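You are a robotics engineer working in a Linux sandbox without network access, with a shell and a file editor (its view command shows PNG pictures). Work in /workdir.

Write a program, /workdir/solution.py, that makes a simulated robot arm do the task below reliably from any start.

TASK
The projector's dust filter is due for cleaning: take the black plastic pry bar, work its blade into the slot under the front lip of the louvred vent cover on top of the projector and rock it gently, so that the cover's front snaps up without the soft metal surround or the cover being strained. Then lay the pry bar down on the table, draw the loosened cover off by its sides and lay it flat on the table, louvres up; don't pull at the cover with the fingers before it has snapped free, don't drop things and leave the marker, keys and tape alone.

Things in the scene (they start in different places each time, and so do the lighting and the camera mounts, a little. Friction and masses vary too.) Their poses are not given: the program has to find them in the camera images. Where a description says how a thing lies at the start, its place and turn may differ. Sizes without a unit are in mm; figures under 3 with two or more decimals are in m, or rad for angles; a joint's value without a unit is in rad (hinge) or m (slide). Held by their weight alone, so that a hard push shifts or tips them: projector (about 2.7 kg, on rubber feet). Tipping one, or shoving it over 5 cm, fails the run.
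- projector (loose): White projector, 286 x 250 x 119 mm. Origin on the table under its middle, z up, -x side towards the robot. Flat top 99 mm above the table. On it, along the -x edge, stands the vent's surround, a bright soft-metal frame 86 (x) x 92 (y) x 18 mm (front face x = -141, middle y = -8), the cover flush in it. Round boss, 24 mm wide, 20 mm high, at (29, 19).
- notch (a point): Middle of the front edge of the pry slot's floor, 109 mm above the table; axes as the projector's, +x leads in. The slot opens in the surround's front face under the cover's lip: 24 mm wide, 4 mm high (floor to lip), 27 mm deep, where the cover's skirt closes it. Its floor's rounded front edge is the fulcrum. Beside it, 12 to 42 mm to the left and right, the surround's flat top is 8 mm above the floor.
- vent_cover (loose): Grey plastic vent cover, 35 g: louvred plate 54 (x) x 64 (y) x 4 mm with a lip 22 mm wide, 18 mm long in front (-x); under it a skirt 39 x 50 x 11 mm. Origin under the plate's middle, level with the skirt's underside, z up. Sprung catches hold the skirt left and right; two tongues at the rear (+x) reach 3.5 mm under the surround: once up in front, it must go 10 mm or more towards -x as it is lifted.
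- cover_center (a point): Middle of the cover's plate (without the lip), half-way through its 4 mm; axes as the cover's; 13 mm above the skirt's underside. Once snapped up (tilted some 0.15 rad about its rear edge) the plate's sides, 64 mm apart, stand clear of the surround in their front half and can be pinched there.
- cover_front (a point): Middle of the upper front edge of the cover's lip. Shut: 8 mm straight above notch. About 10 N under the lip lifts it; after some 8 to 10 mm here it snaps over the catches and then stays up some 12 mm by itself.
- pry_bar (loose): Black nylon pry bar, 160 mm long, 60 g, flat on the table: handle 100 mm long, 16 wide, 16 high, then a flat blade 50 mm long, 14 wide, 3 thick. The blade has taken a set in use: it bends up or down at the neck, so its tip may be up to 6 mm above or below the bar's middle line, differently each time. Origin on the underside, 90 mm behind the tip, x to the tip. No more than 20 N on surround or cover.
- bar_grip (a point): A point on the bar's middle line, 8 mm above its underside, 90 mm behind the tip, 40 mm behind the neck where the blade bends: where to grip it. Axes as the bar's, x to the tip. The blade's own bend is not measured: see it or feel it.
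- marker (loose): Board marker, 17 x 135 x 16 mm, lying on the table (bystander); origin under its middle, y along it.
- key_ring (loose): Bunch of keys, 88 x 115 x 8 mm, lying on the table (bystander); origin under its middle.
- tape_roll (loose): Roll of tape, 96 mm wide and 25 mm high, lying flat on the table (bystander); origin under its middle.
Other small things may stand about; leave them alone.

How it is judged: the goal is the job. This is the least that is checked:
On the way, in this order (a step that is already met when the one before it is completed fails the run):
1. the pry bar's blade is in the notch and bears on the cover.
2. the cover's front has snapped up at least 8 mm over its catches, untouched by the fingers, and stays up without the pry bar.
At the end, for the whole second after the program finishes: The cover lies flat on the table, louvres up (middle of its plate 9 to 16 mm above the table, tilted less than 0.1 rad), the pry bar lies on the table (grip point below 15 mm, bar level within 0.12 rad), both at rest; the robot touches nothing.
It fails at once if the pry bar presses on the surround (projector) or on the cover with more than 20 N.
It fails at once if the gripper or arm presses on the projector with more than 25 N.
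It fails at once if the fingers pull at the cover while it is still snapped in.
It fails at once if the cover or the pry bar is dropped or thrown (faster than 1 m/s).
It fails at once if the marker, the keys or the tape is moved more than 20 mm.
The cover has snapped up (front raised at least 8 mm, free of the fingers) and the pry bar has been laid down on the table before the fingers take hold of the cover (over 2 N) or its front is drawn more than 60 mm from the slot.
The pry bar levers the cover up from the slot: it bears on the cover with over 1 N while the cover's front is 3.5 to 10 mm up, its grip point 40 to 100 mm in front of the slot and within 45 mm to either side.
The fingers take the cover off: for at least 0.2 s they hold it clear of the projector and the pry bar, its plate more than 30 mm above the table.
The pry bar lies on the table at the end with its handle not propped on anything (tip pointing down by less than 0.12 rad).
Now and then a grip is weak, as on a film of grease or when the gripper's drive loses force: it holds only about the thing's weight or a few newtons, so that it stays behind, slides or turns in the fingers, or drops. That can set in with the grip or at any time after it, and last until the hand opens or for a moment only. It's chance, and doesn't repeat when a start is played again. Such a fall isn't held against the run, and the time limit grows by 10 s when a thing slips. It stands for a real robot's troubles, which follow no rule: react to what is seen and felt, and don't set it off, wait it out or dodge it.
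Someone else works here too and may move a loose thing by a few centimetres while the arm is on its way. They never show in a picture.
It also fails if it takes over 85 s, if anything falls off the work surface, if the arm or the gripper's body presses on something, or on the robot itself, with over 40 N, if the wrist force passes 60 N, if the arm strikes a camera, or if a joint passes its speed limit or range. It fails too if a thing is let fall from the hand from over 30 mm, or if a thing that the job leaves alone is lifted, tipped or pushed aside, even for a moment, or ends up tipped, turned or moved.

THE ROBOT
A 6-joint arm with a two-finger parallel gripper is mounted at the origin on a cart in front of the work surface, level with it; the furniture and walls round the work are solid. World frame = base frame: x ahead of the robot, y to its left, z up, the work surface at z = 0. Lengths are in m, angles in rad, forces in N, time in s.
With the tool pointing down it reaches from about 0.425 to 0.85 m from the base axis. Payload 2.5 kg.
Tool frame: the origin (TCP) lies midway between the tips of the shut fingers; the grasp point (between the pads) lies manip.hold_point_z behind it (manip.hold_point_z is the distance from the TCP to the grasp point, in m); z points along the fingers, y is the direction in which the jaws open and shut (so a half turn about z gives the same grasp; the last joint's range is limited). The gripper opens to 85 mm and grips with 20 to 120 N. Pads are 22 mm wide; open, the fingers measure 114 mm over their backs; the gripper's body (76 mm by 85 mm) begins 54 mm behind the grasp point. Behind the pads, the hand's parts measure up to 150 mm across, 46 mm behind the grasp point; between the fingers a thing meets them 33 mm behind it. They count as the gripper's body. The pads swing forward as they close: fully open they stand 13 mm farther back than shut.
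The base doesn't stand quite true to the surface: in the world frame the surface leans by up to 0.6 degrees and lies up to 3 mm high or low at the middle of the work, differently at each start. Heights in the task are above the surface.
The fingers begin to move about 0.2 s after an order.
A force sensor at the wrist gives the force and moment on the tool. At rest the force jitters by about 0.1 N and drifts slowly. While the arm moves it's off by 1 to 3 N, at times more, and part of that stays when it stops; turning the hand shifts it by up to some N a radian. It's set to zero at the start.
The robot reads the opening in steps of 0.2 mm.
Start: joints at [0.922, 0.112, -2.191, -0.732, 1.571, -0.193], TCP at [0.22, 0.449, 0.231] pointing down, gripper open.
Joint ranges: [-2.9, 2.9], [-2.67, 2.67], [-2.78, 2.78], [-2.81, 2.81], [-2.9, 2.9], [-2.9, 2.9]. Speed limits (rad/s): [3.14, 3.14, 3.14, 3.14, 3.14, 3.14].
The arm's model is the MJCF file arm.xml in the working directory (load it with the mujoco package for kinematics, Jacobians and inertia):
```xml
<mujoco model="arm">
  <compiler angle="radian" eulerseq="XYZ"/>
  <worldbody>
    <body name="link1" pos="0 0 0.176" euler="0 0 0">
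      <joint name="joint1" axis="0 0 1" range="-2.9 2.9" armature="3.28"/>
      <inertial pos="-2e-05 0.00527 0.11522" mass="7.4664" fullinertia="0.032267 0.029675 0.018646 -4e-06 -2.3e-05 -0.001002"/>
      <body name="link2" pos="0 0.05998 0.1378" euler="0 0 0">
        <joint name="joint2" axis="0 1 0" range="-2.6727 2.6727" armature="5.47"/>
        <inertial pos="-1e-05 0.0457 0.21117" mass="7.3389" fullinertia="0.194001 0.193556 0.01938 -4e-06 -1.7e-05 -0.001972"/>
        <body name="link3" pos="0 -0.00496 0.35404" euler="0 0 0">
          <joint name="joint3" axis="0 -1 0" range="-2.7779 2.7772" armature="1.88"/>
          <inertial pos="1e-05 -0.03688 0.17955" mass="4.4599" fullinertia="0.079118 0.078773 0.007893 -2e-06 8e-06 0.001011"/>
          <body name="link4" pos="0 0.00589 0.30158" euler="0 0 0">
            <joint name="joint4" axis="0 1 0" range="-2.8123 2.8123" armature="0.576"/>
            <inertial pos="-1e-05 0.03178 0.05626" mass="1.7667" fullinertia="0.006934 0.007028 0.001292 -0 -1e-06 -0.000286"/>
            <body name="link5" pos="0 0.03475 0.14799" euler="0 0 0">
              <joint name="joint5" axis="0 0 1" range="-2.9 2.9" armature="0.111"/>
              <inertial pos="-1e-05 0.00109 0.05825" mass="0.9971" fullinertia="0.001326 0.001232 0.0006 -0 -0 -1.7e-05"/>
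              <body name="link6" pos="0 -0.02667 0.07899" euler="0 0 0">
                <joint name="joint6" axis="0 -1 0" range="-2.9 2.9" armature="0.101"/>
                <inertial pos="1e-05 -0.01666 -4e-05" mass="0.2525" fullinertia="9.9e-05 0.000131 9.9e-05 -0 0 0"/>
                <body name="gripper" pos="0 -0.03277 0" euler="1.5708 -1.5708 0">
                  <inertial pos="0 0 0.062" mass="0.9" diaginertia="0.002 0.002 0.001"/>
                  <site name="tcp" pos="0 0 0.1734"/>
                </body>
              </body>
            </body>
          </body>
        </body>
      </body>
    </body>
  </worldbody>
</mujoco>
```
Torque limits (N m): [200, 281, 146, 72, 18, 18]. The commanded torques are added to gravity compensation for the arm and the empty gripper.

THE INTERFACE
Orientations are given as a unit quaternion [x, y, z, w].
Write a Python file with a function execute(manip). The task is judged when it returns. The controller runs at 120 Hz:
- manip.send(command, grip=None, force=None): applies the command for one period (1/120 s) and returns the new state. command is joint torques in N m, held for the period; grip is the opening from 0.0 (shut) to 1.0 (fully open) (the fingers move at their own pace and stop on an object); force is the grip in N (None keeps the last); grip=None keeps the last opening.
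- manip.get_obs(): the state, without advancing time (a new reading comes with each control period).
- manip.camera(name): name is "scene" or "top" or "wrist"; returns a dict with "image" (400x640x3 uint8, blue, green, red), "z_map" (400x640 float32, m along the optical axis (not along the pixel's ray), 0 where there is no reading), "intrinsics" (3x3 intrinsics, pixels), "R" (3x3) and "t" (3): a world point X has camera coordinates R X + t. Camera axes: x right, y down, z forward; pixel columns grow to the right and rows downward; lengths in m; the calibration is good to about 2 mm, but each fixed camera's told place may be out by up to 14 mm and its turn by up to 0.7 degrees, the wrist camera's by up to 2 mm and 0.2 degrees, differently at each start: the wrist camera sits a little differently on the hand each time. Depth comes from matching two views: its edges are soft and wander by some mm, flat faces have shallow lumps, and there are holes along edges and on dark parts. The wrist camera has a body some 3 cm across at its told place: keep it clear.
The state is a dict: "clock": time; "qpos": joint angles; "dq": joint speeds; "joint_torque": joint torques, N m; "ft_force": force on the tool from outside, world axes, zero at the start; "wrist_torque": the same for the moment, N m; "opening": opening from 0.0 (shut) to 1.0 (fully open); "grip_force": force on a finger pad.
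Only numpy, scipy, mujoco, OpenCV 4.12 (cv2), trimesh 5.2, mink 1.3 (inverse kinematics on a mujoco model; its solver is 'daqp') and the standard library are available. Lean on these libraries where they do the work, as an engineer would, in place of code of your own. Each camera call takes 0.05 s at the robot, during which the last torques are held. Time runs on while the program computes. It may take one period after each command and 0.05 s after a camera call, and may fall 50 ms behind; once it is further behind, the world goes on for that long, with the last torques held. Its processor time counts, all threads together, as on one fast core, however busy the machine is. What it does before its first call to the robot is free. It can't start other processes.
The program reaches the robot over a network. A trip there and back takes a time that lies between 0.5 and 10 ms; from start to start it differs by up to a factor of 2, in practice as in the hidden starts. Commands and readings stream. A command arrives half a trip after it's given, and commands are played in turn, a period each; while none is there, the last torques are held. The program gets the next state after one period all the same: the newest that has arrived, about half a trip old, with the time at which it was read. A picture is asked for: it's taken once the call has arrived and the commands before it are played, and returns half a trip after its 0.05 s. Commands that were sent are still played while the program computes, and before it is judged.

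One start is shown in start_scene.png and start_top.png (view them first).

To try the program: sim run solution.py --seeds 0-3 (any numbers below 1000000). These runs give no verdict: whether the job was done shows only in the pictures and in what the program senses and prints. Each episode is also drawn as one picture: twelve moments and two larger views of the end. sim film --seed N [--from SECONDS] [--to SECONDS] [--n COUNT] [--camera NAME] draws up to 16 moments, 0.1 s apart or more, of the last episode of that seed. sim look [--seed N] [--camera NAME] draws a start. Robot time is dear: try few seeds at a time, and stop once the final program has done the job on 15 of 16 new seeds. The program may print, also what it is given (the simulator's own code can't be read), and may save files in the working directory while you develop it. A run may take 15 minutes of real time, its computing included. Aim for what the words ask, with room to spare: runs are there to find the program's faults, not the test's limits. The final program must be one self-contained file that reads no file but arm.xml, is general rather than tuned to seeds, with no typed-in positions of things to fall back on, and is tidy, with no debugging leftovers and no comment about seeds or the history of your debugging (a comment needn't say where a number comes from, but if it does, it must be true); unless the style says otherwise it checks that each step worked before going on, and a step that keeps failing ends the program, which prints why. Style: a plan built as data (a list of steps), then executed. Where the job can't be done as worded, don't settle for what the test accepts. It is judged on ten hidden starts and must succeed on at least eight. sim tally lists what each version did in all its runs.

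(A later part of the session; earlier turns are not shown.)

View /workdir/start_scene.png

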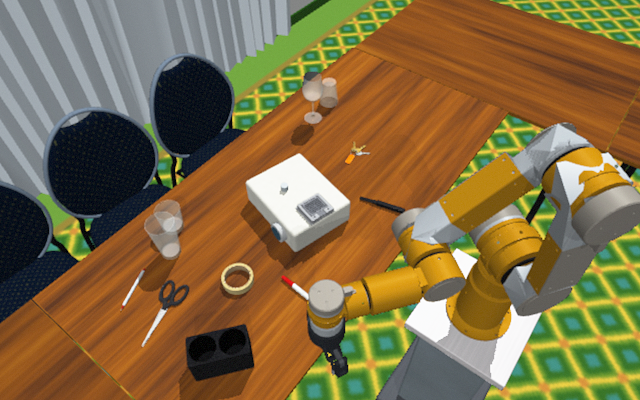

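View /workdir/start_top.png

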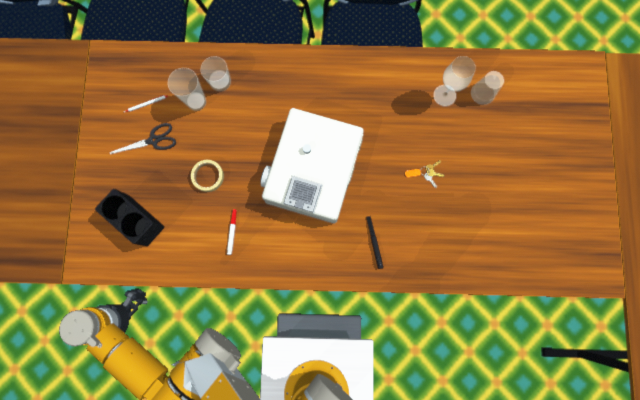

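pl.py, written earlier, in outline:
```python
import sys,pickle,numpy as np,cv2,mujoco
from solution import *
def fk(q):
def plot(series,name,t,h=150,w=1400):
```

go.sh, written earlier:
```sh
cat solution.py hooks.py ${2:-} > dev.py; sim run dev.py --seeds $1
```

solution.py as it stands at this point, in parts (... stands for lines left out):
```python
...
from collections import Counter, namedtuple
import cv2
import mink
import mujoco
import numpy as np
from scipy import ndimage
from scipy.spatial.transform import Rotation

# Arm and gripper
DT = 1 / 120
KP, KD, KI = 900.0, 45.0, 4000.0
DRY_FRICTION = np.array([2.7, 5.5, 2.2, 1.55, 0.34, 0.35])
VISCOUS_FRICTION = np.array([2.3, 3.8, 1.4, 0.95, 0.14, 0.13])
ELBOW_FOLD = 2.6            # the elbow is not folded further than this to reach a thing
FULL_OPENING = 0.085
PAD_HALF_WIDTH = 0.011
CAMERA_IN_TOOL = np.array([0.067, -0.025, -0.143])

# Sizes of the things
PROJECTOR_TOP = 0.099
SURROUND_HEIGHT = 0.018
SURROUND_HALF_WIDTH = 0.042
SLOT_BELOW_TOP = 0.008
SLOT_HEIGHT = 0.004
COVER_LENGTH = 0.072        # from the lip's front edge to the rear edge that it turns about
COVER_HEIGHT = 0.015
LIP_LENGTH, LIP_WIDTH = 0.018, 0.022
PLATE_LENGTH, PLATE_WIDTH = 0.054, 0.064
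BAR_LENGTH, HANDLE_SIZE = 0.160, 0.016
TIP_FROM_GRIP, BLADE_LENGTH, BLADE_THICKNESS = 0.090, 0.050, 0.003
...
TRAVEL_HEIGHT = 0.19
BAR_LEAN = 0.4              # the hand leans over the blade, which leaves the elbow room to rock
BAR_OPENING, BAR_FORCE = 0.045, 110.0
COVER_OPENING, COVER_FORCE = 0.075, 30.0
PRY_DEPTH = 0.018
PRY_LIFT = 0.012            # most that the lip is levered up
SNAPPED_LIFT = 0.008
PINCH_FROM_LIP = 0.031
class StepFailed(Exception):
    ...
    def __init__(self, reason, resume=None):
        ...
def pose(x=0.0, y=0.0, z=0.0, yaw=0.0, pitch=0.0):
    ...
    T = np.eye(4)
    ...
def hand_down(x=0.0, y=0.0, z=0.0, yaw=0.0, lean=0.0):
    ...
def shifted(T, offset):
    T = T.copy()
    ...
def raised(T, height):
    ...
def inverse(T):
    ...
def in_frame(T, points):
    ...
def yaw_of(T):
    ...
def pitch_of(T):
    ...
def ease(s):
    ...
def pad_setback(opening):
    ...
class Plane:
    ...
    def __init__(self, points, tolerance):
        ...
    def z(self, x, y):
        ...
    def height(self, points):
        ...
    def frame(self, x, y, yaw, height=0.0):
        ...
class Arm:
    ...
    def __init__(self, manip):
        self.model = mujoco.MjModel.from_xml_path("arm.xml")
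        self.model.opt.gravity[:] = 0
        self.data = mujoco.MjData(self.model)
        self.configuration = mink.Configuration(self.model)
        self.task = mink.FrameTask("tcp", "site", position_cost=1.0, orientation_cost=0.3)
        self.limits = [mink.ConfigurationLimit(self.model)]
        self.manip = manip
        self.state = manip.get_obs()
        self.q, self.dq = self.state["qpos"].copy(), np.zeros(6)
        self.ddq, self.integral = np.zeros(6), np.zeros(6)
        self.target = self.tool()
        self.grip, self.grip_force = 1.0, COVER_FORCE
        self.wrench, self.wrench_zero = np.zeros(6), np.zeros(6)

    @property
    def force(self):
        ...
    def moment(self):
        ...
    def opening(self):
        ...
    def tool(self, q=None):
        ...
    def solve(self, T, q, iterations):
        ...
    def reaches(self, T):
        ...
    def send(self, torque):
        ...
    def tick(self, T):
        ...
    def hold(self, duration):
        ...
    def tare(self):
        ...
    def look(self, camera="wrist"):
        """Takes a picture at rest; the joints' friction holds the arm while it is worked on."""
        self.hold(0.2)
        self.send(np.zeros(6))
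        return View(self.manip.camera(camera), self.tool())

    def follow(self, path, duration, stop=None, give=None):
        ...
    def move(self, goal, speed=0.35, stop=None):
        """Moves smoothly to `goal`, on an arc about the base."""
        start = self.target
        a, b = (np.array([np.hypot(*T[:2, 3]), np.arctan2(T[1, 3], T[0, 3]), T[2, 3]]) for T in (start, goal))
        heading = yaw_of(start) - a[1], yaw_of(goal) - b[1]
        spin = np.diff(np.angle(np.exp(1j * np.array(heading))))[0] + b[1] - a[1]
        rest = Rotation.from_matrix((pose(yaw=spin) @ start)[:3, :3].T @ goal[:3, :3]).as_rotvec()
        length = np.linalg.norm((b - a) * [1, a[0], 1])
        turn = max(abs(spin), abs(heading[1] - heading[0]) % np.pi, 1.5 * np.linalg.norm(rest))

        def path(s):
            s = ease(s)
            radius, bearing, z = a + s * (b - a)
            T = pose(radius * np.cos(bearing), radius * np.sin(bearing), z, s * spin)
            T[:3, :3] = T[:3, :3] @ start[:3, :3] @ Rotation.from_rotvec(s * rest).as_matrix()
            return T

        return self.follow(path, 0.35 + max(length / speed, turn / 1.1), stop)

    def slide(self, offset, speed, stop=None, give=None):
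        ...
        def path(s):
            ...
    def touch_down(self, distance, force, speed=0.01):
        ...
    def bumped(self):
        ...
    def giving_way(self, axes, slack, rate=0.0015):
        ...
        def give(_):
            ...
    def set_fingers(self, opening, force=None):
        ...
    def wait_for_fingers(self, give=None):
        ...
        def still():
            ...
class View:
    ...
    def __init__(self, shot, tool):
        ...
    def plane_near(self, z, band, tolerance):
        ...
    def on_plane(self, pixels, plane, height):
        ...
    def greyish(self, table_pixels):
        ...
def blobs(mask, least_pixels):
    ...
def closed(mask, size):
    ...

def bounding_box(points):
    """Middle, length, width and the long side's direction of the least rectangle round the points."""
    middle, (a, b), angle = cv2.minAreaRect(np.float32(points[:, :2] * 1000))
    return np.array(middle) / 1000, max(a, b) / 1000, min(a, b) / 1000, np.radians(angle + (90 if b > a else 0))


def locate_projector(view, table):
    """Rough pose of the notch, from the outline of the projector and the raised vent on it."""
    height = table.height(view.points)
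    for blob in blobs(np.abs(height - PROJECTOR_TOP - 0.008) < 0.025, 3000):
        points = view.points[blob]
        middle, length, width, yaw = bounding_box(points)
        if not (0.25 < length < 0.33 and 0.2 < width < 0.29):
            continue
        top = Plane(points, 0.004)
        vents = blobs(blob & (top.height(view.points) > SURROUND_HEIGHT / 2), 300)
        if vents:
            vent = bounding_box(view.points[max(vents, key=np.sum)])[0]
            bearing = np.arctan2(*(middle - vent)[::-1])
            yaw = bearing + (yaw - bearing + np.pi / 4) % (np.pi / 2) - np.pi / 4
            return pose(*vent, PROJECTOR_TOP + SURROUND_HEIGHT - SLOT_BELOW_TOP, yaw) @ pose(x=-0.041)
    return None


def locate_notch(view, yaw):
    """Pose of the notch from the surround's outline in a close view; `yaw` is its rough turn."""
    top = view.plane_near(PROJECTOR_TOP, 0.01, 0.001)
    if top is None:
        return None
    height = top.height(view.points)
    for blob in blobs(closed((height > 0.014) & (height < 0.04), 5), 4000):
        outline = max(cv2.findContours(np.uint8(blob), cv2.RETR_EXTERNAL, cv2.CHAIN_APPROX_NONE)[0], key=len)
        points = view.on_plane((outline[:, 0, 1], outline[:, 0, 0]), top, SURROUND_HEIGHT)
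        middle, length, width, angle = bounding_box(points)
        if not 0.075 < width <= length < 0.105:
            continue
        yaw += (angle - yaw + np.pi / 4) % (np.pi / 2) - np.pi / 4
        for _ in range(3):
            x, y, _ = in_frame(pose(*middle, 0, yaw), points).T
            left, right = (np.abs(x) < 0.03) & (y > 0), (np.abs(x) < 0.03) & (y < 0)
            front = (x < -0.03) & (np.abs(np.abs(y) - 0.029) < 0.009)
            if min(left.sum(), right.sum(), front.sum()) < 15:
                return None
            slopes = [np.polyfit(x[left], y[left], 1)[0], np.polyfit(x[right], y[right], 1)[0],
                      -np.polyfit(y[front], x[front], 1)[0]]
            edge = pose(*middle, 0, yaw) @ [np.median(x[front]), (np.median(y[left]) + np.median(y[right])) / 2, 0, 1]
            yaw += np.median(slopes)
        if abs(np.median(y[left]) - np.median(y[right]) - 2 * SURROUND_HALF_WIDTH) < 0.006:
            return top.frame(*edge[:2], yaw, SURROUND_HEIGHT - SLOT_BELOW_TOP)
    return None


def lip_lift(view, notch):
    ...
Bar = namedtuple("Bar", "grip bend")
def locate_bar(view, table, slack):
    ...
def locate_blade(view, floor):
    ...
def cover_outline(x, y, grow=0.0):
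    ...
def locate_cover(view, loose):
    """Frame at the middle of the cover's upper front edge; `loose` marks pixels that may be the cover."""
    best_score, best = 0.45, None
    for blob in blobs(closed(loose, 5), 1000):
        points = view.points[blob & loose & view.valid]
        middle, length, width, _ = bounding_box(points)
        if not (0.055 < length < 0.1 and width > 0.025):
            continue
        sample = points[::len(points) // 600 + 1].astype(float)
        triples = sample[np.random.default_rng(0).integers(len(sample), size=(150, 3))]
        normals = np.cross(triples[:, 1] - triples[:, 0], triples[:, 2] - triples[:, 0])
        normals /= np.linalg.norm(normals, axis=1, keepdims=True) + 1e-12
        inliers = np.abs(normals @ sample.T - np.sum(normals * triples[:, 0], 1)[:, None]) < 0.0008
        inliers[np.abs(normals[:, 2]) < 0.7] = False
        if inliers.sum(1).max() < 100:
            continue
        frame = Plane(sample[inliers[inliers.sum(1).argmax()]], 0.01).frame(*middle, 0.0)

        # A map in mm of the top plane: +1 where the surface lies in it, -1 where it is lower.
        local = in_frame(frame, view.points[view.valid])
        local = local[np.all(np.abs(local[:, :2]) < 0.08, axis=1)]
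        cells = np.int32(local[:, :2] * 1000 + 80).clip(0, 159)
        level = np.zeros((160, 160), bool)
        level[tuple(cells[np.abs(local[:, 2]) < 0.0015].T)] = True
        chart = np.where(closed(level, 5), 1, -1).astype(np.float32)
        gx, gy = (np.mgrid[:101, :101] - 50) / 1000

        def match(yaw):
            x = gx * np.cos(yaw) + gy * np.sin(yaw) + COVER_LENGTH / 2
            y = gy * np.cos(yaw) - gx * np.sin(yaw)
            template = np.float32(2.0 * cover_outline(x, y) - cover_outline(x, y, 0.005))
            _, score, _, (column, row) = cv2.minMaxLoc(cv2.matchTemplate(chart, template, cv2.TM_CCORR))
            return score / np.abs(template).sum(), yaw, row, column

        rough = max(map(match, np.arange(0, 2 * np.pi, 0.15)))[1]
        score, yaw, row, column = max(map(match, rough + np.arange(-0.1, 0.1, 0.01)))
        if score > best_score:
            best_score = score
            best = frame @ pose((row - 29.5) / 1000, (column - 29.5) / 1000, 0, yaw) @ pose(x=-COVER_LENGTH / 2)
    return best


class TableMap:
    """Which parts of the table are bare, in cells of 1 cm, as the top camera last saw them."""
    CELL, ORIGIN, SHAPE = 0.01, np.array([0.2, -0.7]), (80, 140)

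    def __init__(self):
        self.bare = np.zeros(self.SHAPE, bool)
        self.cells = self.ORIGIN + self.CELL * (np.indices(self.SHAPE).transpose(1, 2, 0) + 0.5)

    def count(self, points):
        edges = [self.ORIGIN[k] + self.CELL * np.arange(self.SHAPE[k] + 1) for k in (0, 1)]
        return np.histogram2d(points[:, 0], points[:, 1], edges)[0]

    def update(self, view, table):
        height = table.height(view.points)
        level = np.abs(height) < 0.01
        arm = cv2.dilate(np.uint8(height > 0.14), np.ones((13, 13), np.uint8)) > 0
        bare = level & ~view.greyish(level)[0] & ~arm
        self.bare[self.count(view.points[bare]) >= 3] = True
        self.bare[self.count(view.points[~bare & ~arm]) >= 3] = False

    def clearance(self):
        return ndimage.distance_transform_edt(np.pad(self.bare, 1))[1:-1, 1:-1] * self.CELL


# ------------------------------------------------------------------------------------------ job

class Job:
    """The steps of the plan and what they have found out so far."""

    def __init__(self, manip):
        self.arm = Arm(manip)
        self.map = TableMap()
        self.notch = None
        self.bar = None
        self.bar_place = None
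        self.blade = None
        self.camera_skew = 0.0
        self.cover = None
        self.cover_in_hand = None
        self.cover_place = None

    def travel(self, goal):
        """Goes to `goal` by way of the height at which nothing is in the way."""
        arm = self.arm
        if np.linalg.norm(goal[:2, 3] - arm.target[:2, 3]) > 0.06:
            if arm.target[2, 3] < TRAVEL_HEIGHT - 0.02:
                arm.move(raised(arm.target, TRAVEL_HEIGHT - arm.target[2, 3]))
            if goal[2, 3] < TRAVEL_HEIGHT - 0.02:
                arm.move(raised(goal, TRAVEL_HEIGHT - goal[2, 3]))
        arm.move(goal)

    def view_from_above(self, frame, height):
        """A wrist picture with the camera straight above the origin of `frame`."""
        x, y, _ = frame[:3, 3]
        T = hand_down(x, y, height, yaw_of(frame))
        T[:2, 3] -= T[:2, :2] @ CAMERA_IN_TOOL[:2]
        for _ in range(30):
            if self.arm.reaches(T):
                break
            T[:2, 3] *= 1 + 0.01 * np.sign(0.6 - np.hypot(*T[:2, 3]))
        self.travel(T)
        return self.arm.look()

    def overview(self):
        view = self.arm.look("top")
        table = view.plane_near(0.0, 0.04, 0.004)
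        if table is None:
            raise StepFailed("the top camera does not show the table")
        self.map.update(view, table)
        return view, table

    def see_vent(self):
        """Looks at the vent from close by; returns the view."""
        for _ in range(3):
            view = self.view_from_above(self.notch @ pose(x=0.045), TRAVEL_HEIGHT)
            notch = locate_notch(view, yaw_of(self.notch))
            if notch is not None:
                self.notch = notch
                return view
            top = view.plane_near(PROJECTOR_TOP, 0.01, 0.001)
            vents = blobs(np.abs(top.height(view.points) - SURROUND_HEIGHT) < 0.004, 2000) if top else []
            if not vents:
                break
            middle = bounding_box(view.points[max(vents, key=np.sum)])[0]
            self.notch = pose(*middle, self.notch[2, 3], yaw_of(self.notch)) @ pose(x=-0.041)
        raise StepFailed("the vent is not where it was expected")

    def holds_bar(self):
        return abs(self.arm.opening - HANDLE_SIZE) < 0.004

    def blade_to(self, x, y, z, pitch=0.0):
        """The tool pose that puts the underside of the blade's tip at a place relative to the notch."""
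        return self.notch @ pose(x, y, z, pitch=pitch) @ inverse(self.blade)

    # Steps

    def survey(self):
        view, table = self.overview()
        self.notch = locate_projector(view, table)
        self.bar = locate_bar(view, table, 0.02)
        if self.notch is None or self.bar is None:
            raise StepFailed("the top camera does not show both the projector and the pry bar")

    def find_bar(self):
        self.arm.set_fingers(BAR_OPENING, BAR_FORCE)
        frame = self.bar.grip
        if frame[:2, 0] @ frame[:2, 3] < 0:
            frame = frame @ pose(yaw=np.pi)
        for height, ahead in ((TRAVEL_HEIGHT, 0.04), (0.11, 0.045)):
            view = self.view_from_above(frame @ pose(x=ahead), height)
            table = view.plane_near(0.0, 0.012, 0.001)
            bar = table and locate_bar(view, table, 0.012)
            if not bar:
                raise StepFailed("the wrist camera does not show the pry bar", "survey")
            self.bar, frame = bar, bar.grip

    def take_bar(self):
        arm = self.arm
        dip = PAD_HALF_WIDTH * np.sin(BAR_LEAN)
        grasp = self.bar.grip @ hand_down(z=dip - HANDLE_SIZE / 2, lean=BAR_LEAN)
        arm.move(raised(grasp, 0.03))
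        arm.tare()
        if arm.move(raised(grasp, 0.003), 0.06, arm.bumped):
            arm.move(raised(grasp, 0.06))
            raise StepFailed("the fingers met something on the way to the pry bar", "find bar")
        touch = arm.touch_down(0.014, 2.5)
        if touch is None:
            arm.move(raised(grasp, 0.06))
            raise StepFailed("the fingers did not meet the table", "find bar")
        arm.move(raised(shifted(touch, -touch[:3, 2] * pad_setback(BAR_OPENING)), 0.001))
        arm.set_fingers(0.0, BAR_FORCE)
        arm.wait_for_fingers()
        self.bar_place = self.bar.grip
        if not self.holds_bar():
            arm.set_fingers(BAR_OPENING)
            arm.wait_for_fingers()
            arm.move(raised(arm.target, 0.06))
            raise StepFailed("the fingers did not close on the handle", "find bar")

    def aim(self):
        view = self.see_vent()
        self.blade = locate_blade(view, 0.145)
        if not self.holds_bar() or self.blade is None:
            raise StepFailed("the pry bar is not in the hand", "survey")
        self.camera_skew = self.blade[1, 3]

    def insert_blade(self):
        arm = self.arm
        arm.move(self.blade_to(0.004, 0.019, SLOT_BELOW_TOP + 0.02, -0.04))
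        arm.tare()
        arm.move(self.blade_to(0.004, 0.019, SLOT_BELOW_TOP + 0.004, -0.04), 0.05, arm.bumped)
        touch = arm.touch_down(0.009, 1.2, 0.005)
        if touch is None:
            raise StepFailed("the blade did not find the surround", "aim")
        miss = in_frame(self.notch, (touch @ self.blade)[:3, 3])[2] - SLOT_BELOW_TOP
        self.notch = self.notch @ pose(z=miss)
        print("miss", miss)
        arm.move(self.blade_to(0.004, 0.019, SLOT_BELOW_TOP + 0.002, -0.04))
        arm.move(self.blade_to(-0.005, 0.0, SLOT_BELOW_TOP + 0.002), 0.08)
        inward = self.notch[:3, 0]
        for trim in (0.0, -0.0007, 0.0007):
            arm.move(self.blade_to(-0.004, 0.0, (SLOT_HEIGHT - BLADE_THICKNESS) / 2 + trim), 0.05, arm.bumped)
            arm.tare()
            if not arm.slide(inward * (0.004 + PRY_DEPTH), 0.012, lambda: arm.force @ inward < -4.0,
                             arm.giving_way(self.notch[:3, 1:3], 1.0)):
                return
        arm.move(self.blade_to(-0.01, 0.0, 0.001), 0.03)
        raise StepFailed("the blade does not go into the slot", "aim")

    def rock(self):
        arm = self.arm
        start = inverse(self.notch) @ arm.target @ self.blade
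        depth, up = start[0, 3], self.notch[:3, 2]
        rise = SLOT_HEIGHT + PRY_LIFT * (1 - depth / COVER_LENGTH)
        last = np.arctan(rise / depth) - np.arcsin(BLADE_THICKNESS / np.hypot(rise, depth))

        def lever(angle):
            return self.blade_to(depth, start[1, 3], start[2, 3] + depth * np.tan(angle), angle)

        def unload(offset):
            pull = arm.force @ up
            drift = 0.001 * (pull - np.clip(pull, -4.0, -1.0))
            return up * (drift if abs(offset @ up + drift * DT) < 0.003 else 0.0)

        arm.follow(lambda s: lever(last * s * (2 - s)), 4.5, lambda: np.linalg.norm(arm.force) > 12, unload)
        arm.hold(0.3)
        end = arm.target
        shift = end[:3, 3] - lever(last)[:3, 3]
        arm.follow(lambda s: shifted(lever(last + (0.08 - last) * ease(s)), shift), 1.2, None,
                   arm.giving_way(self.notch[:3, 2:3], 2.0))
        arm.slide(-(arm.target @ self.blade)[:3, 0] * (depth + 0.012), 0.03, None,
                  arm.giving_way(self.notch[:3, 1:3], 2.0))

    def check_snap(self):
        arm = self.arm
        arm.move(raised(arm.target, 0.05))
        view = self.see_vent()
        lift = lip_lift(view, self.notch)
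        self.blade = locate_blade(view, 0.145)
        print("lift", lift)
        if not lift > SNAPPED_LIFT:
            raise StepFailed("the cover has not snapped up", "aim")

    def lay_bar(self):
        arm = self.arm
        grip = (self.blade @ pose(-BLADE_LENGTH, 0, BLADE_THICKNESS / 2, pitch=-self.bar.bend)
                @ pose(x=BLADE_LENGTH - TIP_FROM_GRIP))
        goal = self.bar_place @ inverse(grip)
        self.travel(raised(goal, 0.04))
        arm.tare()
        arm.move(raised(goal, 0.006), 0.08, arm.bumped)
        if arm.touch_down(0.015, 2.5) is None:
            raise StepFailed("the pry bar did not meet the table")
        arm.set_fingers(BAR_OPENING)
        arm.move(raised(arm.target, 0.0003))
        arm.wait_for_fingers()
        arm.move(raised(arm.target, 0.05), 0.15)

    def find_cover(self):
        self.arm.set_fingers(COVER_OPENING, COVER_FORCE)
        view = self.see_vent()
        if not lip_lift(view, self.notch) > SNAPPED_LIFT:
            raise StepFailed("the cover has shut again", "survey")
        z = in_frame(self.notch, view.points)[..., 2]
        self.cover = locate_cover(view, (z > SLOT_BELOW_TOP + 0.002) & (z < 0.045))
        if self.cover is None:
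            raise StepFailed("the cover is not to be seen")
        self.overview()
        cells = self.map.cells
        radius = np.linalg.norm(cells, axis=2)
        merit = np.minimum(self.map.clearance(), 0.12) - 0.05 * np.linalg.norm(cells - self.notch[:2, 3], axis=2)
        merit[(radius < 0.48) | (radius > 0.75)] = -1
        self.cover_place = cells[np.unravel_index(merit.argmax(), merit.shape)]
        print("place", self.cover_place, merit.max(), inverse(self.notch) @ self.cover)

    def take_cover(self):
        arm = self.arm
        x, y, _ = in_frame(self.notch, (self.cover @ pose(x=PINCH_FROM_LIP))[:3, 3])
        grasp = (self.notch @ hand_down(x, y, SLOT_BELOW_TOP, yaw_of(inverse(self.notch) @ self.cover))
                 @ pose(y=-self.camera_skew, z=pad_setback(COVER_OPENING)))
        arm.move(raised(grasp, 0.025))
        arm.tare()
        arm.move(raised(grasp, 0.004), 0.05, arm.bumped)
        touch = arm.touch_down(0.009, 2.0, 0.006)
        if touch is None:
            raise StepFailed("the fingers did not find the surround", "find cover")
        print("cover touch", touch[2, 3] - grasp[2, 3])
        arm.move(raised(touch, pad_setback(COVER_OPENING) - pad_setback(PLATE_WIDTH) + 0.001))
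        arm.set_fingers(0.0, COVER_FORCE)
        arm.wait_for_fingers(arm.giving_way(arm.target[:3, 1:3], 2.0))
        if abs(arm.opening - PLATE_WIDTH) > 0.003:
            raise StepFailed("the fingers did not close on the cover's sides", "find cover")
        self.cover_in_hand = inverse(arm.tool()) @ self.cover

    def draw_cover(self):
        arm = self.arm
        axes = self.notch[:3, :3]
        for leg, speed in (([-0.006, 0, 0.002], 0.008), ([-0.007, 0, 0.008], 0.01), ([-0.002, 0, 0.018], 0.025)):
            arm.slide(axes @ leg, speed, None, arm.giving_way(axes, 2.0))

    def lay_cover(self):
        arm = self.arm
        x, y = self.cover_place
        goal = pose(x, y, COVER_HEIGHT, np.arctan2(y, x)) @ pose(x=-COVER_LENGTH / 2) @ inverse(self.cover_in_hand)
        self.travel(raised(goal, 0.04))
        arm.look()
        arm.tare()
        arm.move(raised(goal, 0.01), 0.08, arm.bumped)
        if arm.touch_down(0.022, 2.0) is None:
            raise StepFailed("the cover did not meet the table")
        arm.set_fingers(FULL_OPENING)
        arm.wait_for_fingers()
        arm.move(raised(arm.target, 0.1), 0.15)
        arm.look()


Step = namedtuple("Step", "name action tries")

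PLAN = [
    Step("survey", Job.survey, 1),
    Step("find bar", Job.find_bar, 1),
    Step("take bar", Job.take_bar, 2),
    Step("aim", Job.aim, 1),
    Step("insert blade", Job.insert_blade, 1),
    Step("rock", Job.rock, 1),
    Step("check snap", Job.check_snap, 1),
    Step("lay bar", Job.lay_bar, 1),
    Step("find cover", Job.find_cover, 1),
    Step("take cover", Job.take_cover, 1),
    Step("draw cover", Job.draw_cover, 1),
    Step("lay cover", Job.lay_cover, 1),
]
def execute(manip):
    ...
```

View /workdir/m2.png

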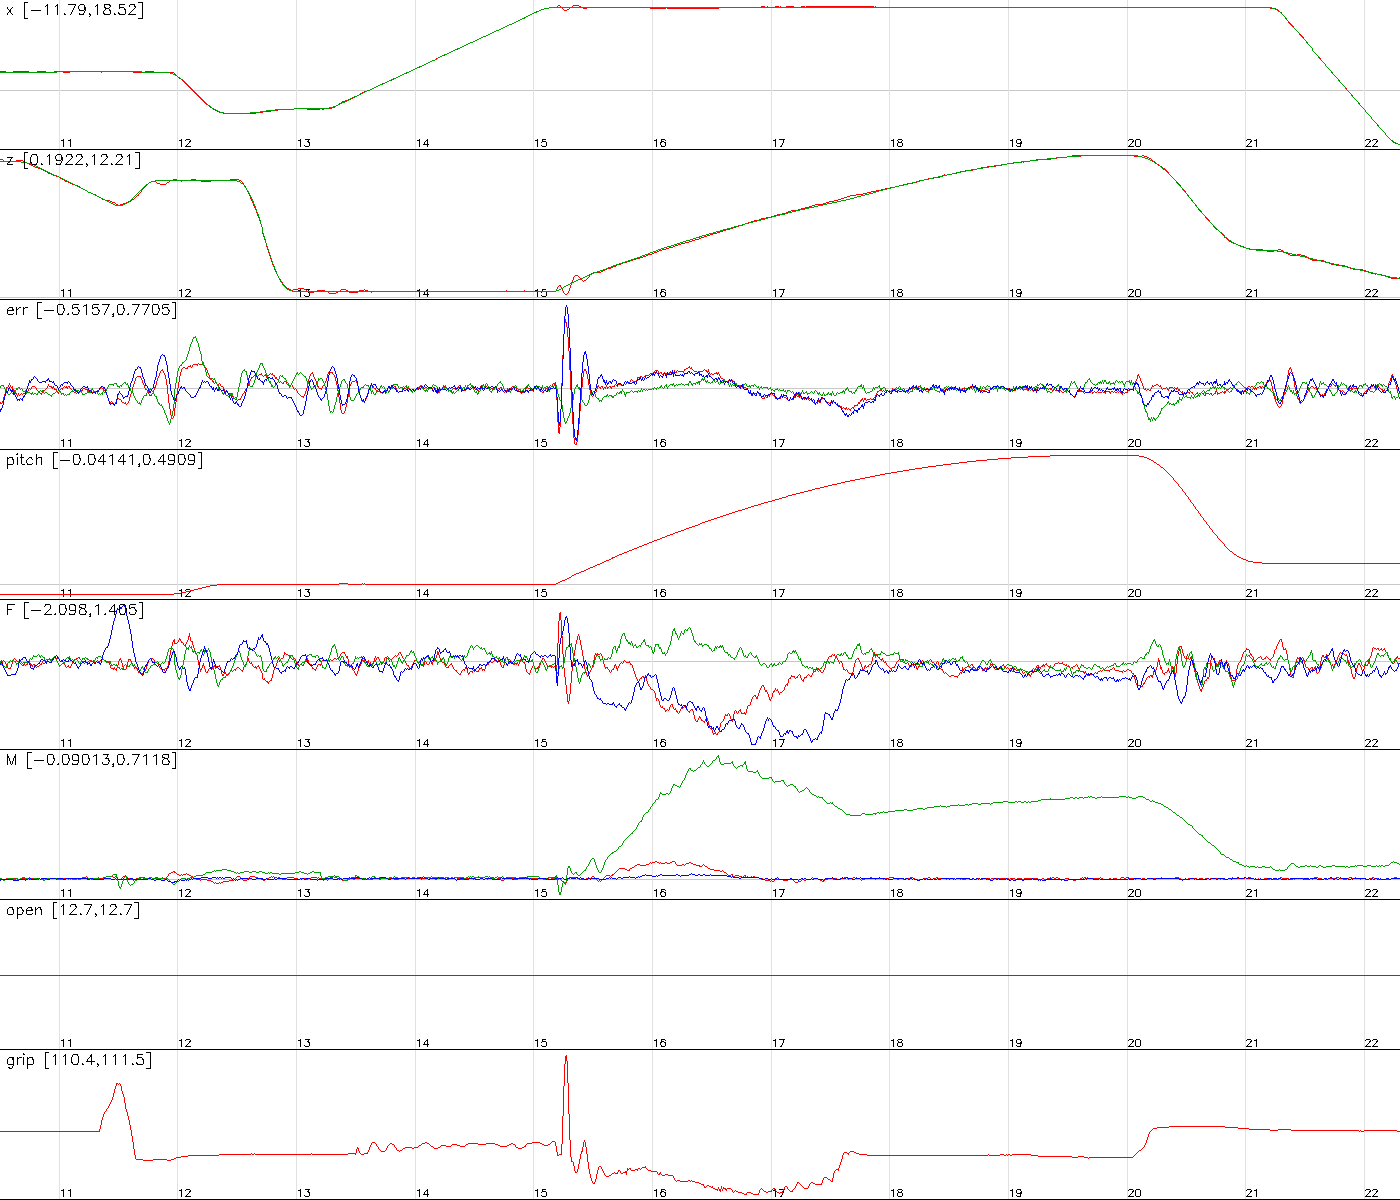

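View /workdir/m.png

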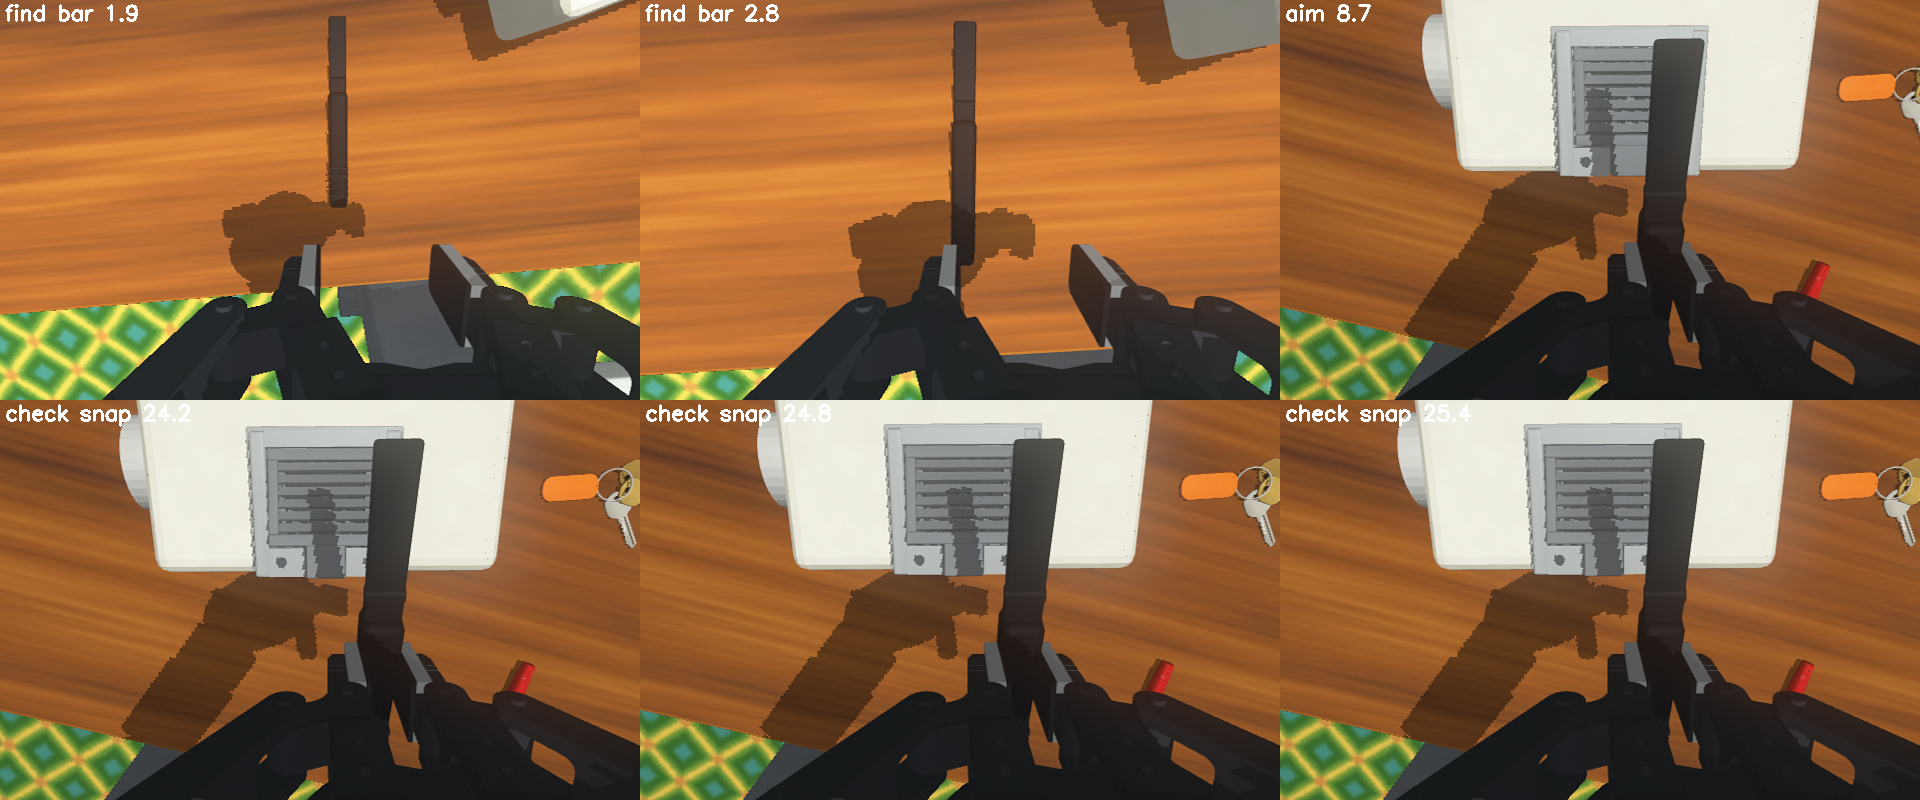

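```bash
cd /workdir; cat > t1.py <<'E'
from pl import *
L,P,J=load(0);A={k:np.array([l[k] for l in L]) for k in L[0]};S=J[-1][2];N,B=S['notch'],S['blade'];print(B)
t=A['clock'];T=np.array([fk(q) for q in A['qpos']]);tip=inverse(N)@T@B
for i in np.where((t>11.25)&(t<11.75))[0][::3]:print(t[i],tip[i,2,3]*1e3,A['ft_force'][i,2],A['F'][i,2],A['grip_force'][i])
k=(t>15)&(t<21)
# moment = g*(z x down) + (tip - s*z) x F + tip moment
free=k&((t<15.15)|(t>18));z=T[:,:3,2];y=N[:3,1]
G=np.cross(z,[0,0,-1])@y;G2=np.cross(T[:,:3,0],[0,0,-1])@y;c=np.linalg.lstsq(np.c_[G,np.ones(len(G))][free],(A['M']@y)[free],rcond=None)[0];print(c)
for s in (.1734,.2):
  r=N[:3,3]-(T[:,:3,3]-s*z);Mf=A['M']@y-c[0]*G-c[1]-np.cross(r,A['F'])@y
  print(np.array([Mf[i:i+18].mean()/.018 for i in np.where(k)[0][:400:18]]))
print(np.array([(tip[i,2,3]-.001)/.75*1e3 for i in np.where(k)[0][:400:18]]))
for p in P[3:]:
    v=View(p[1],p[2]);b=locate_blade(v,.145);print(p[0],lip_lift(v,N),b[:3,3],pitch_of(b), v.valid[60:200,380:400].mean())
k=(t>4)&(t<6.6)
for i in np.where(k)[0][::8]:print(t[i],T[i,2,3]*1e3,A['F'][i],A['opening'][i]*85,A['grip_force'][i])
E
python t1.py
```

```text
[[ 0.9518 -0.     -0.3066  0.0823]
 [-0.     -1.      0.     -0.0041]
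 [-0.3066 -0.     -0.9518 -0.0323]
 [ 0.      0.      0.      1.    ]]
11.2583 9.014011830373773 -0.36221486372806977 -0.04358805823063716 110.9013032913208
11.2833 8.908816468033468 -0.37013572671309736 -0.06469474209797443 110.90112447738647
11.3083 8.7882471356599 -0.4045453525571304 -0.05019398217047688 110.9007740020752
11.3333 8.643444962155225 -0.41192421532259715 -0.033271571544710554 110.90165376663208
11.3583 8.466628563703217 -0.20714665657124312 -0.0028350048910880665 110.96751809120178
11.3833 8.356390693443029 0.06455553139485552 0.272344446397939 111.0346269607544
11.4083 8.308531912711913 -0.03899335724921041 0.33373374543460693 111.06951355934143
11.4333 8.26097395011946 0.4110967412321537 0.5998957557143898 111.107497215271
11.4583 8.13092197491061 0.8774116004208671 0.9711532891390808 111.16754293441772
11.4833 8.0 1.1227157036387339 1.2492023730680824 111.25761703122407
11.5083 7.902752768424836 0.8605274714950131 1.270560609933968 111.25971794128418
11.5333 7.978638754577241 1.0924124367910173 1.3732052412510218 111.18921160697937
11.5583 8.074838947221648 0.8661092974709139 1.345008388460199 111.08744502067566
11.5833 8.202271389737751 0.4565367007533424 0.9953186164506234 111.00225806236267
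11.6083 8.30549858940792 -0.020329780931259908 0.612590309584377 110.89294910430908
11.6333 8.472897419873743 -0.36819782798810985 0.1718443061119569 110.7478380203247
11.6583 8.697607431345036 -0.538670368284601 -0.09391442757118579 110.6883716583252
11.6833 8.97185297433125 -0.7477650159040488 -0.2900647427858372 110.68758487701416
11.7083 9.317925254903747 -0.6199213560667062 -0.32417740365331155 110.68660855293274
11.7333 9.61404775858781 -0.4715809411183329 -0.11357259168850747 110.6859827041626
[0.9394 0.3004]
[-0.4464 -1.1148  0.6499 -0.823  -0.044   4.4067  7.7019  6.0656  8.0989  7.3618  5.4933  5.3935  4.2075  2.3273  1.159  -1.0532 -0.9412 -3.055  -2.1721 -0.8902 -1.8146 -1.6145 -1.6665]
[-0.6393 -1.3629  0.8122 -0.5627  0.0569  4.3603  6.8678  4.5077  6.4521  5.3089  3.2824  3.5357  2.9851  1.1233  0.4062 -1.6812 -1.1146 -3.3694 -2.3145 -0.8536 -1.934  -1.746  -1.8042]
[-0.6932 -0.6717 -0.1201  0.9135  1.8382  2.5928  3.2502  3.9834  4.6257  5.228   5.8857  6.5021  7.1833  7.7616  8.2794  8.7883  9.2992  9.7804 10.348  10.7883 11.2045 11.6699 12.1559]
aim -0.0001658824810615451 [ 0.0823 -0.0041 -0.0323] -0.3116608262062072 0.9964285714285714
check snap 0.013524867370558087 [ 0.0824 -0.0041 -0.0323] -0.3120617270469665 0.9985714285714286
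check snap 0.013552272898094153 [ 0.0824 -0.0041 -0.0323] -0.3111447393894195 0.9971428571428571
check snap 0.013512020449281122 [ 0.0824 -0.0041 -0.0323] -0.3108370304107666 0.9939285714285714
4.0083 33.896412336120065 [0.1222 0.1073 0.2916] 45.02810304449649 0.0
4.075 32.62836466930361 [0.0293 0.1635 0.1365] 45.02810304449649 0.0
4.1417 30.905815204511356 [0.3165 0.0357 0.4385] 45.02810304449649 0.0
4.2083 27.907702323699183 [ 0.3936 -0.3235  0.5268] 45.02810304449649 0.0
4.275 24.005574457828306 [ 0.2959 -0.3202  0.0807] 45.02810304449649 0.0
4.3417 20.117214028732345 [ 0.4044 -0.2357  0.4736] 45.02810304449649 0.0
4.4083 15.852760696184964 [ 0.1019 -0.058   0.6935] 45.02810304449649 0.0
4.475 12.324756422297744 [ 0.1218 -0.1965 -0.006 ] 45.02810304449649 0.0
4.5417 9.744366732047482 [ 0.6289 -0.0537  0.2274] 45.02810304449649 0.0
4.6083 7.875229806581063 [ 0.3053 -0.2245  0.0027] 45.02810304449649 0.0
4.675 7.320886111455593 [ 0.264  -0.3345 -0.0015] 45.02810304449649 0.0
4.7417 7.1961267439515915 [ 0.3139 -0.1853  0.2427] 45.02810304449649 0.0
4.8083 7.082392225294748 [ 0.1293 -0.0377  0.2074] 45.02810304449649 0.0
4.875 7.14099086630518 [ 0.2603 -0.0609  0.334 ] 45.02810304449649 0.0
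4.9417 7.117456598550175 [ 0.0626  0.0144 -0.0012] 45.02810304449649 0.0
5.0083 6.882232805450473 [-0.0571 -0.1197  0.2446] 45.02810304449649 0.0
5.075 6.216568105322451 [-0.1971 -0.0608  0.0055] 45.02810304449649 0.0
5.1417 5.656166552264502 [ 0.1682 -0.0182  0.1457] 45.02810304449649 0.0
5.2083 5.047044827874742 [0.056  0.0217 0.1389] 45.02810304449649 0.0
5.275 4.36824413351164 [ 0.1117  0.1708 -0.1031] 45.02810304449649 0.0
5.3417 3.728814360342919 [-0.0937  0.0025  0.0253] 45.02810304449649 0.0
5.4083 3.0297971182231267 [-0.0862 -0.1319 -0.1793] 45.02810304449649 0.0
5.475 2.37609916084533 [-0.0341 -0.0709 -0.0425] 45.02810304449649 0.0
5.5417 1.7108014352262835 [ 0.1079 -0.0858  0.8531] 45.02810304449649 0.974270305596292
5.6083 1.663708588680174 [-1.3587 -0.2203  3.4365] 45.02810304449649 1.2156701367348433
5.675 1.945473242255552 [-0.3684 -0.0659  0.1655] 45.02810304449649 0.0
5.7417 3.322302433005131 [-0.2378  0.1166 -0.2433] 45.02810304449649 0.0
5.8083 4.361028949715684 [ 0.1634 -0.0527  0.1246] 45.02810304449649 0.0
5.875 4.596093466083112 [-0.1109 -0.1818 -0.2234] 45.02810304449649 0.0
5.9417 4.762679789809515 [ 0.0343 -0.004  -0.0659] 45.02810304449649 0.0
6.0083 4.694537817019951 [-0.3633 -0.1084 -0.2477] 45.02810304449649 0.0
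6.075 4.812559584814386 [-0.0056 -0.1631  0.0627] 45.02810304449649 0.0
6.1417 4.769342460390124 [-0.0202  0.0229 -0.1522] 42.48805620608899 0.0
6.2083 4.780336145669972 [-0.1329  0.0259 -0.1782] 33.02060889929742 0.0
6.275 4.81591930042749 [-0.1637 -0.0178  0.1738] 23.09133489461358 0.6395050138235092
6.3417 5.098326053605856 [-1.8395 -0.111   6.3551] 13.85480093676815 69.7320806980133
6.4083 5.204223602652547 [0.3519 0.0458 4.9936] 12.70023419203747 111.5794587135315
6.475 5.209685527738622 [0.8068 0.0929 5.3482] 12.70023419203747 111.68930768966675
6.5417 5.2734573190725555 [1.0532 0.1951 0.7807] 12.70023419203747 111.04565978050232
```

```bash
cd /workdir; cat > t2.py <<'E'
from pl import *
L,P,J=load(0);_,P1=pickle.load(open('d/p1.pkl','rb'))
out=[]
for shot,tool in [(P1[0][0],fk(P1[0][1]['qpos'])),P[1][1:3],P[3][1:3]]:
    v=View(shot,tool);p=in_frame(tool,v.points[v.valid]);print(in_frame(tool,v.eye))
    p=p[(p[:,2]<.01)&(p[:,2]>-.045)&(p[:,0]<.1)];im=np.zeros((700,600,3),'u1')
    c=cv2.applyColorMap(np.uint8((p[:,2]+.045)/.055*255)[:,None],cv2.COLORMAP_TURBO)[:,0]
    im[(600-p[:,0]*5000).astype(int).clip(0,699),(300+p[:,1]*5000).astype(int).clip(0,599)]=c
    im[::50]|=60;im[:,::50]|=60;im[:,300]=255;im[600]=255;out.append(im)
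cv2.imwrite('m.png',np.hstack(out))
E
python t2.py
```

View /workdir/m.png

```text
[ 0.0668 -0.0249 -0.1429]
[ 0.0668 -0.0249 -0.1429]
[ 0.0668 -0.0249 -0.1429]
```

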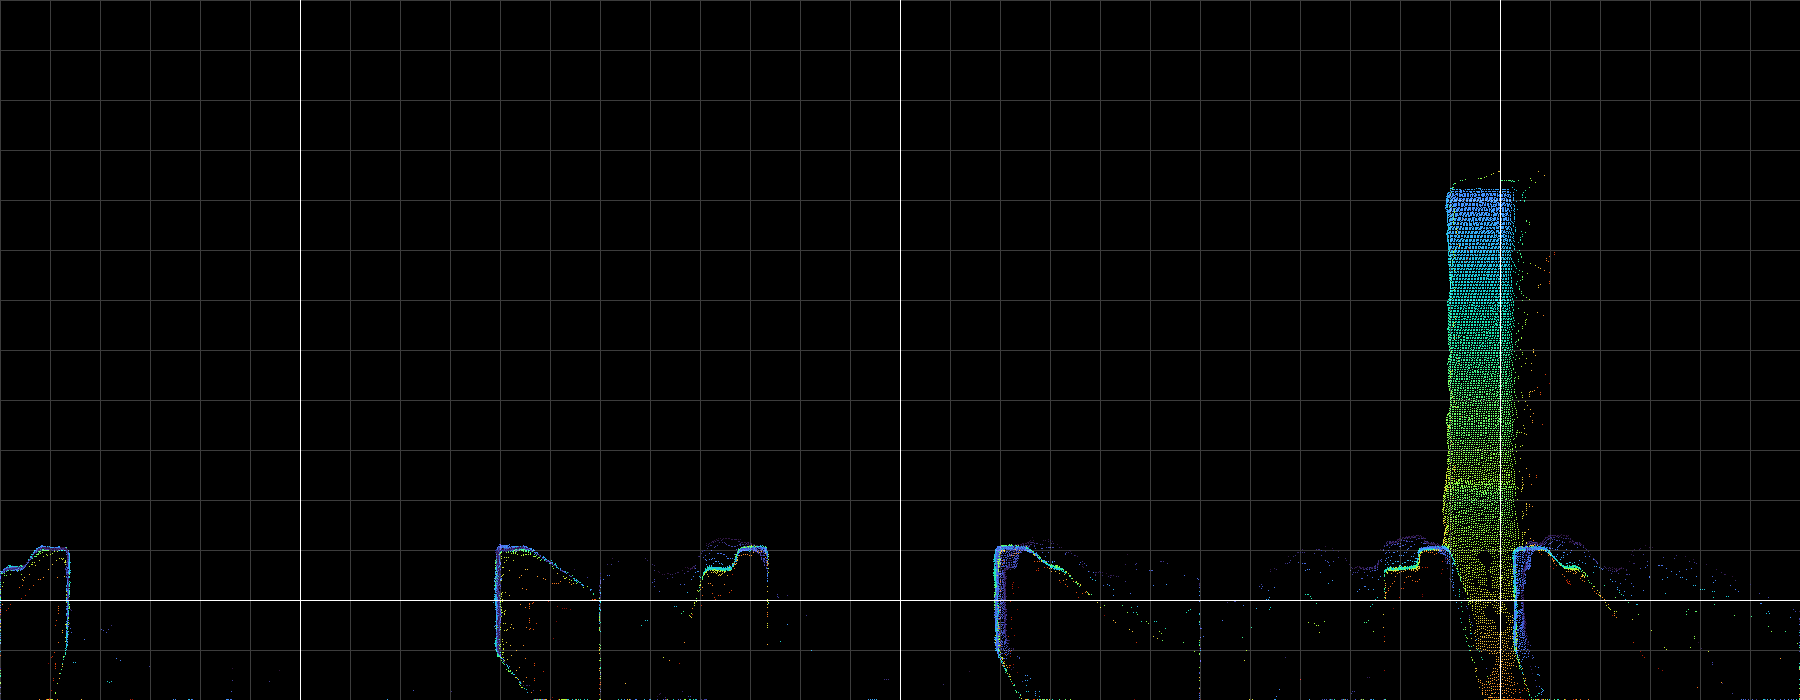

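```bash
cd /workdir; cat > e1.py <<'E'
import re
s=open('solution.py').read()
def rep(a,b):
    global s
    assert s.count(a)==1,a
    s=s.replace(a,b)
def between(a,b,new):
    global s
    i=s.index(a);j=s.index(b,i);s=s[:i]+new+s[j:]
if __name__=='__main__':
    rep("KP, KD, KI = 900.0, 45.0, 4000.0","KP, KD, KI = 750.0, 44.0, 3500.0")
    rep("CAMERA_IN_TOOL = np.array([0.067, -0.025, -0.143])\n","")
    rep("        self.wrench, self.wrench_zero = np.zeros(6), np.zeros(6)\n","        self.wrench, self.wrench_zero = np.zeros(6), np.zeros(6)\n        self.camera_error = np.zeros(3)\n")
    rep("""        return View(self.manip.camera(camera), self.tool())""","""        shot, tool = dict(self.manip.camera(camera)), self.tool()
        if camera == "wrist":
            shot["t"] = shot["t"] + shot["R"] @ tool[:3, :3] @ self.camera_error
        return View(shot, tool)""")
    rep("max(abs(spin), abs(heading[1] - heading[0]) % np.pi, 1.5","max(abs(spin), abs(spin - b[1] + a[1]), 1.5")
    rep("def locate_projector(",'''def wrist_camera_error(view):
    """How far off the fully open finger pads appear, across the tool's axis."""
    x, y, z = in_frame(view.tool, view.points[view.valid]).T
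    pad = (z > -0.04) & (z < -0.022) & (np.abs(x) < 0.02)
    faces, fronts = [], []
    for side in (1, -1):
        inner = pad & (np.abs(x) < 0.006) & (np.abs(side * y - FULL_OPENING / 2) < 0.008)
        if inner.sum() < 30:
            return None
        faces.append(np.median(y[inner]))
        front = pad & (x > 0.003) & (np.abs(side * (y - faces[-1]) - 0.0035) < 0.0015)
        fronts.extend(x[front])
    return np.array([np.median(fronts) - PAD_HALF_WIDTH, np.mean(faces), 0.0]) if len(fronts) > 30 else None


def locate_projector(''')
    between("    height = top.height(view.points)\n    for blob in blobs(closed((height > 0.014)","            yaw += np.median(slopes)",'''    height = top.height(view.points)
    hidden = cv2.dilate(np.uint8(height > 0.04), np.ones((11, 11), np.uint8), borderValue=1) > 0
    for blob in blobs(closed((height > 0.014) & (height < 0.04), 5), 4000):
        u, v = max(cv2.findContours(np.uint8(blob), cv2.RETR_EXTERNAL, cv2.CHAIN_APPROX_NONE)[0], key=len)[:, 0].T
        points = view.on_plane((v, u), top, SURROUND_HEIGHT)
        middle, length, width, angle = bounding_box(points)
        if not 0.06 < width <= length < 0.11:
            continue
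        points = points[~hidden[v, u]]
        yaw += (angle - yaw + np.pi / 4) % (np.pi / 2) - np.pi / 4
        for _ in range(3):
            x, y, _ = in_frame(pose(*middle, 0, yaw), points).T
            left, right = (np.abs(x) < 0.028) & (y > 0), (np.abs(x) < 0.028) & (y < 0)
            front = (x < -0.028) & (np.abs(np.abs(y) - 0.029) < 0.009)
            if min(left.sum(), right.sum(), front.sum()) < 40:
                return None
            slopes = [np.polyfit(x[left], y[left], 1)[0], np.polyfit(x[right], y[right], 1)[0],
                      -np.polyfit(y[front], x[front], 1)[0]]
            edge = pose(*middle, 0, yaw) @ [np.median(x[front]), (np.median(y[left]) + np.median(y[right])) / 2, 0, 1]
''')
    rep("        self.camera_skew = 0.0\n","")
    rep("        self.camera_skew = self.blade[1, 3]\n","        print('blade',self.blade[:3,3],pitch_of(self.blade),self.bar.bend,self.notch[:3,3])\n")
    rep("pose(y=-self.camera_skew, z=","pose(z=")
    rep("camera straight above","hand straight above")
    rep("        T[:2, 3] -= T[:2, :2] @ CAMERA_IN_TOOL[:2]\n","")
    rep("self.notch @ pose(x=0.045)","self.notch @ pose(-0.01, -0.07)")
    rep("((TRAVEL_HEIGHT, 0.04), (0.11, 0.045))","((0.24, 0.015), (0.11, 0.0))")
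    rep("        self.arm.set_fingers(BAR_OPENING, BAR_FORCE)\n","        self.arm.set_fingers(FULL_OPENING)\n")
    rep("        arm.move(raised(grasp, 0.03))\n","        arm.set_fingers(BAR_OPENING, BAR_FORCE)\n        arm.move(raised(grasp, 0.03))\n")
    rep("abs(self.arm.opening - HANDLE_SIZE) < 0.004","0.009 < self.arm.opening < 0.02")
    rep("    def survey(self):",'''    def calibrate(self):
        error = wrist_camera_error(self.arm.look())
        if error is None:
            raise StepFailed("the wrist camera does not show the finger pads")
        self.arm.camera_error = error
        print("cam", error)

    def survey(self):''')
    rep('    Step("survey"','    Step("calibrate", Job.calibrate, 2),\n    Step("survey"')
    rep("[2] - SLOT_BELOW_TOP\n        self.notch","[2] - SLOT_BELOW_TOP + 0.0004\n        self.notch")
    between("        start = inverse(self.notch) @ arm.target @ self.blade","        arm.slide(-(arm",'''        depth, side, floor = in_frame(self.notch, (arm.target @ self.blade)[:3, 3])
        up = self.notch[:3, 2]

        def lever(angle):
            return self.blade_to(depth, side, floor + depth * np.tan(angle), angle)

        def unload(offset):
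            pull = arm.force @ up
            drift = 0.001 * (pull - np.clip(pull, -4.0, -1.0))
            return up * (drift if abs(offset @ up + drift * DT) < 0.002 else 0.0)

        def far_enough():
            x, _, z = in_frame(self.notch, (arm.tool() @ self.blade @ pose(z=BLADE_THICKNESS))[:3, 3])
            return (z - SLOT_HEIGHT) * COVER_LENGTH / (COVER_LENGTH - x) > PRY_LIFT or np.linalg.norm(arm.force) > 10

        arm.follow(lambda s: lever(0.5 * np.sin(np.pi / 2 * s) ** 2), 4.5, far_enough, unload)
        arm.hold(0.3)
        last = pitch_of(inverse(self.notch) @ arm.target @ self.blade)
        shift = arm.target[:3, 3] - lever(last)[:3, 3]
        arm.follow(lambda s: shifted(lever(last + (0.08 - last) * ease(s)), shift), 1.2, None,
                   arm.giving_way(self.notch[:3, 2:3], 2.0))
''')
    open('solution.py','w').write(s)
E
python e1.py; python -c "
from pl import *
_,P1=pickle.load(open('d/p1.pkl','rb'))
for C,o in P1:
  v=View(C,fk(o['qpos']));print(wrist_camera_error(v));n=locate_notch(v,.3);print(None if n is None else (n[:3,3],yaw_of(n)))
" && sh go.sh 0
```

```text
[-0.0006 -0.0034  0.    ]
None
[-0.0007 -0.0034  0.    ]
None
[-0.0007 -0.0034  0.    ]
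None
[-0.0007 -0.0034  0.    ]
(array([ 0.5285, -0.0782,  0.1071]), np.float64(0.2635813498697733))
[-0.0007 -0.0035  0.    ]
(array([ 0.5279, -0.0792,  0.1077]), np.float64(0.2742093406945478))
[-0.0007 -0.0035  0.    ]
(array([ 0.5277, -0.0788,  0.1073]), np.float64(0.26463919912899875))
[-0.0006 -0.0034  0.    ]
(array([ 0.528 , -0.0789,  0.1075]), np.float64(0.27206524801199733))
seed 0: ran (47.56 s, 0.28 s of it while the program computed)
  peaks (forces smoothed over 0.04 s; joint_speed as a share of its limit): {'wrist_N': 6.41, 'joint_speed': 0.52}
  printed:
    cam [-0.0006 -0.0014  0.    ]
    blade [ 0.0799 -0.0004 -0.0412] -0.48198056221008295 0.08486772551157117 [ 0.6059 -0.0003  0.1117]
    miss -0.0004145393522522052
    lift 0.013286607938074155
    place [0.495 0.035] 0.11418498159922762 [[ 0.9823 -0.0028  0.1875  0.0007]
     [-0.0003  0.9999  0.0164  0.0006]
     [-0.1875 -0.0162  0.9821  0.021 ]
     [ 0.      0.      0.      1.    ]]
    cover touch -0.0005158415984824472
    Done after 45.8 s.
    log 1 calibrate@0.0 survey@0.2 find bar@0.5 take bar@4.4 aim@8.3 insert blade@10.4 rock@17.4 check snap@23.8 lay bar@25.8 find cover@31.1 take cover@33.4 draw cover@36.9 lay cover@39.9
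seed 0 drawn, picture: /workdir/pics/film_4_0.png
1 run
```

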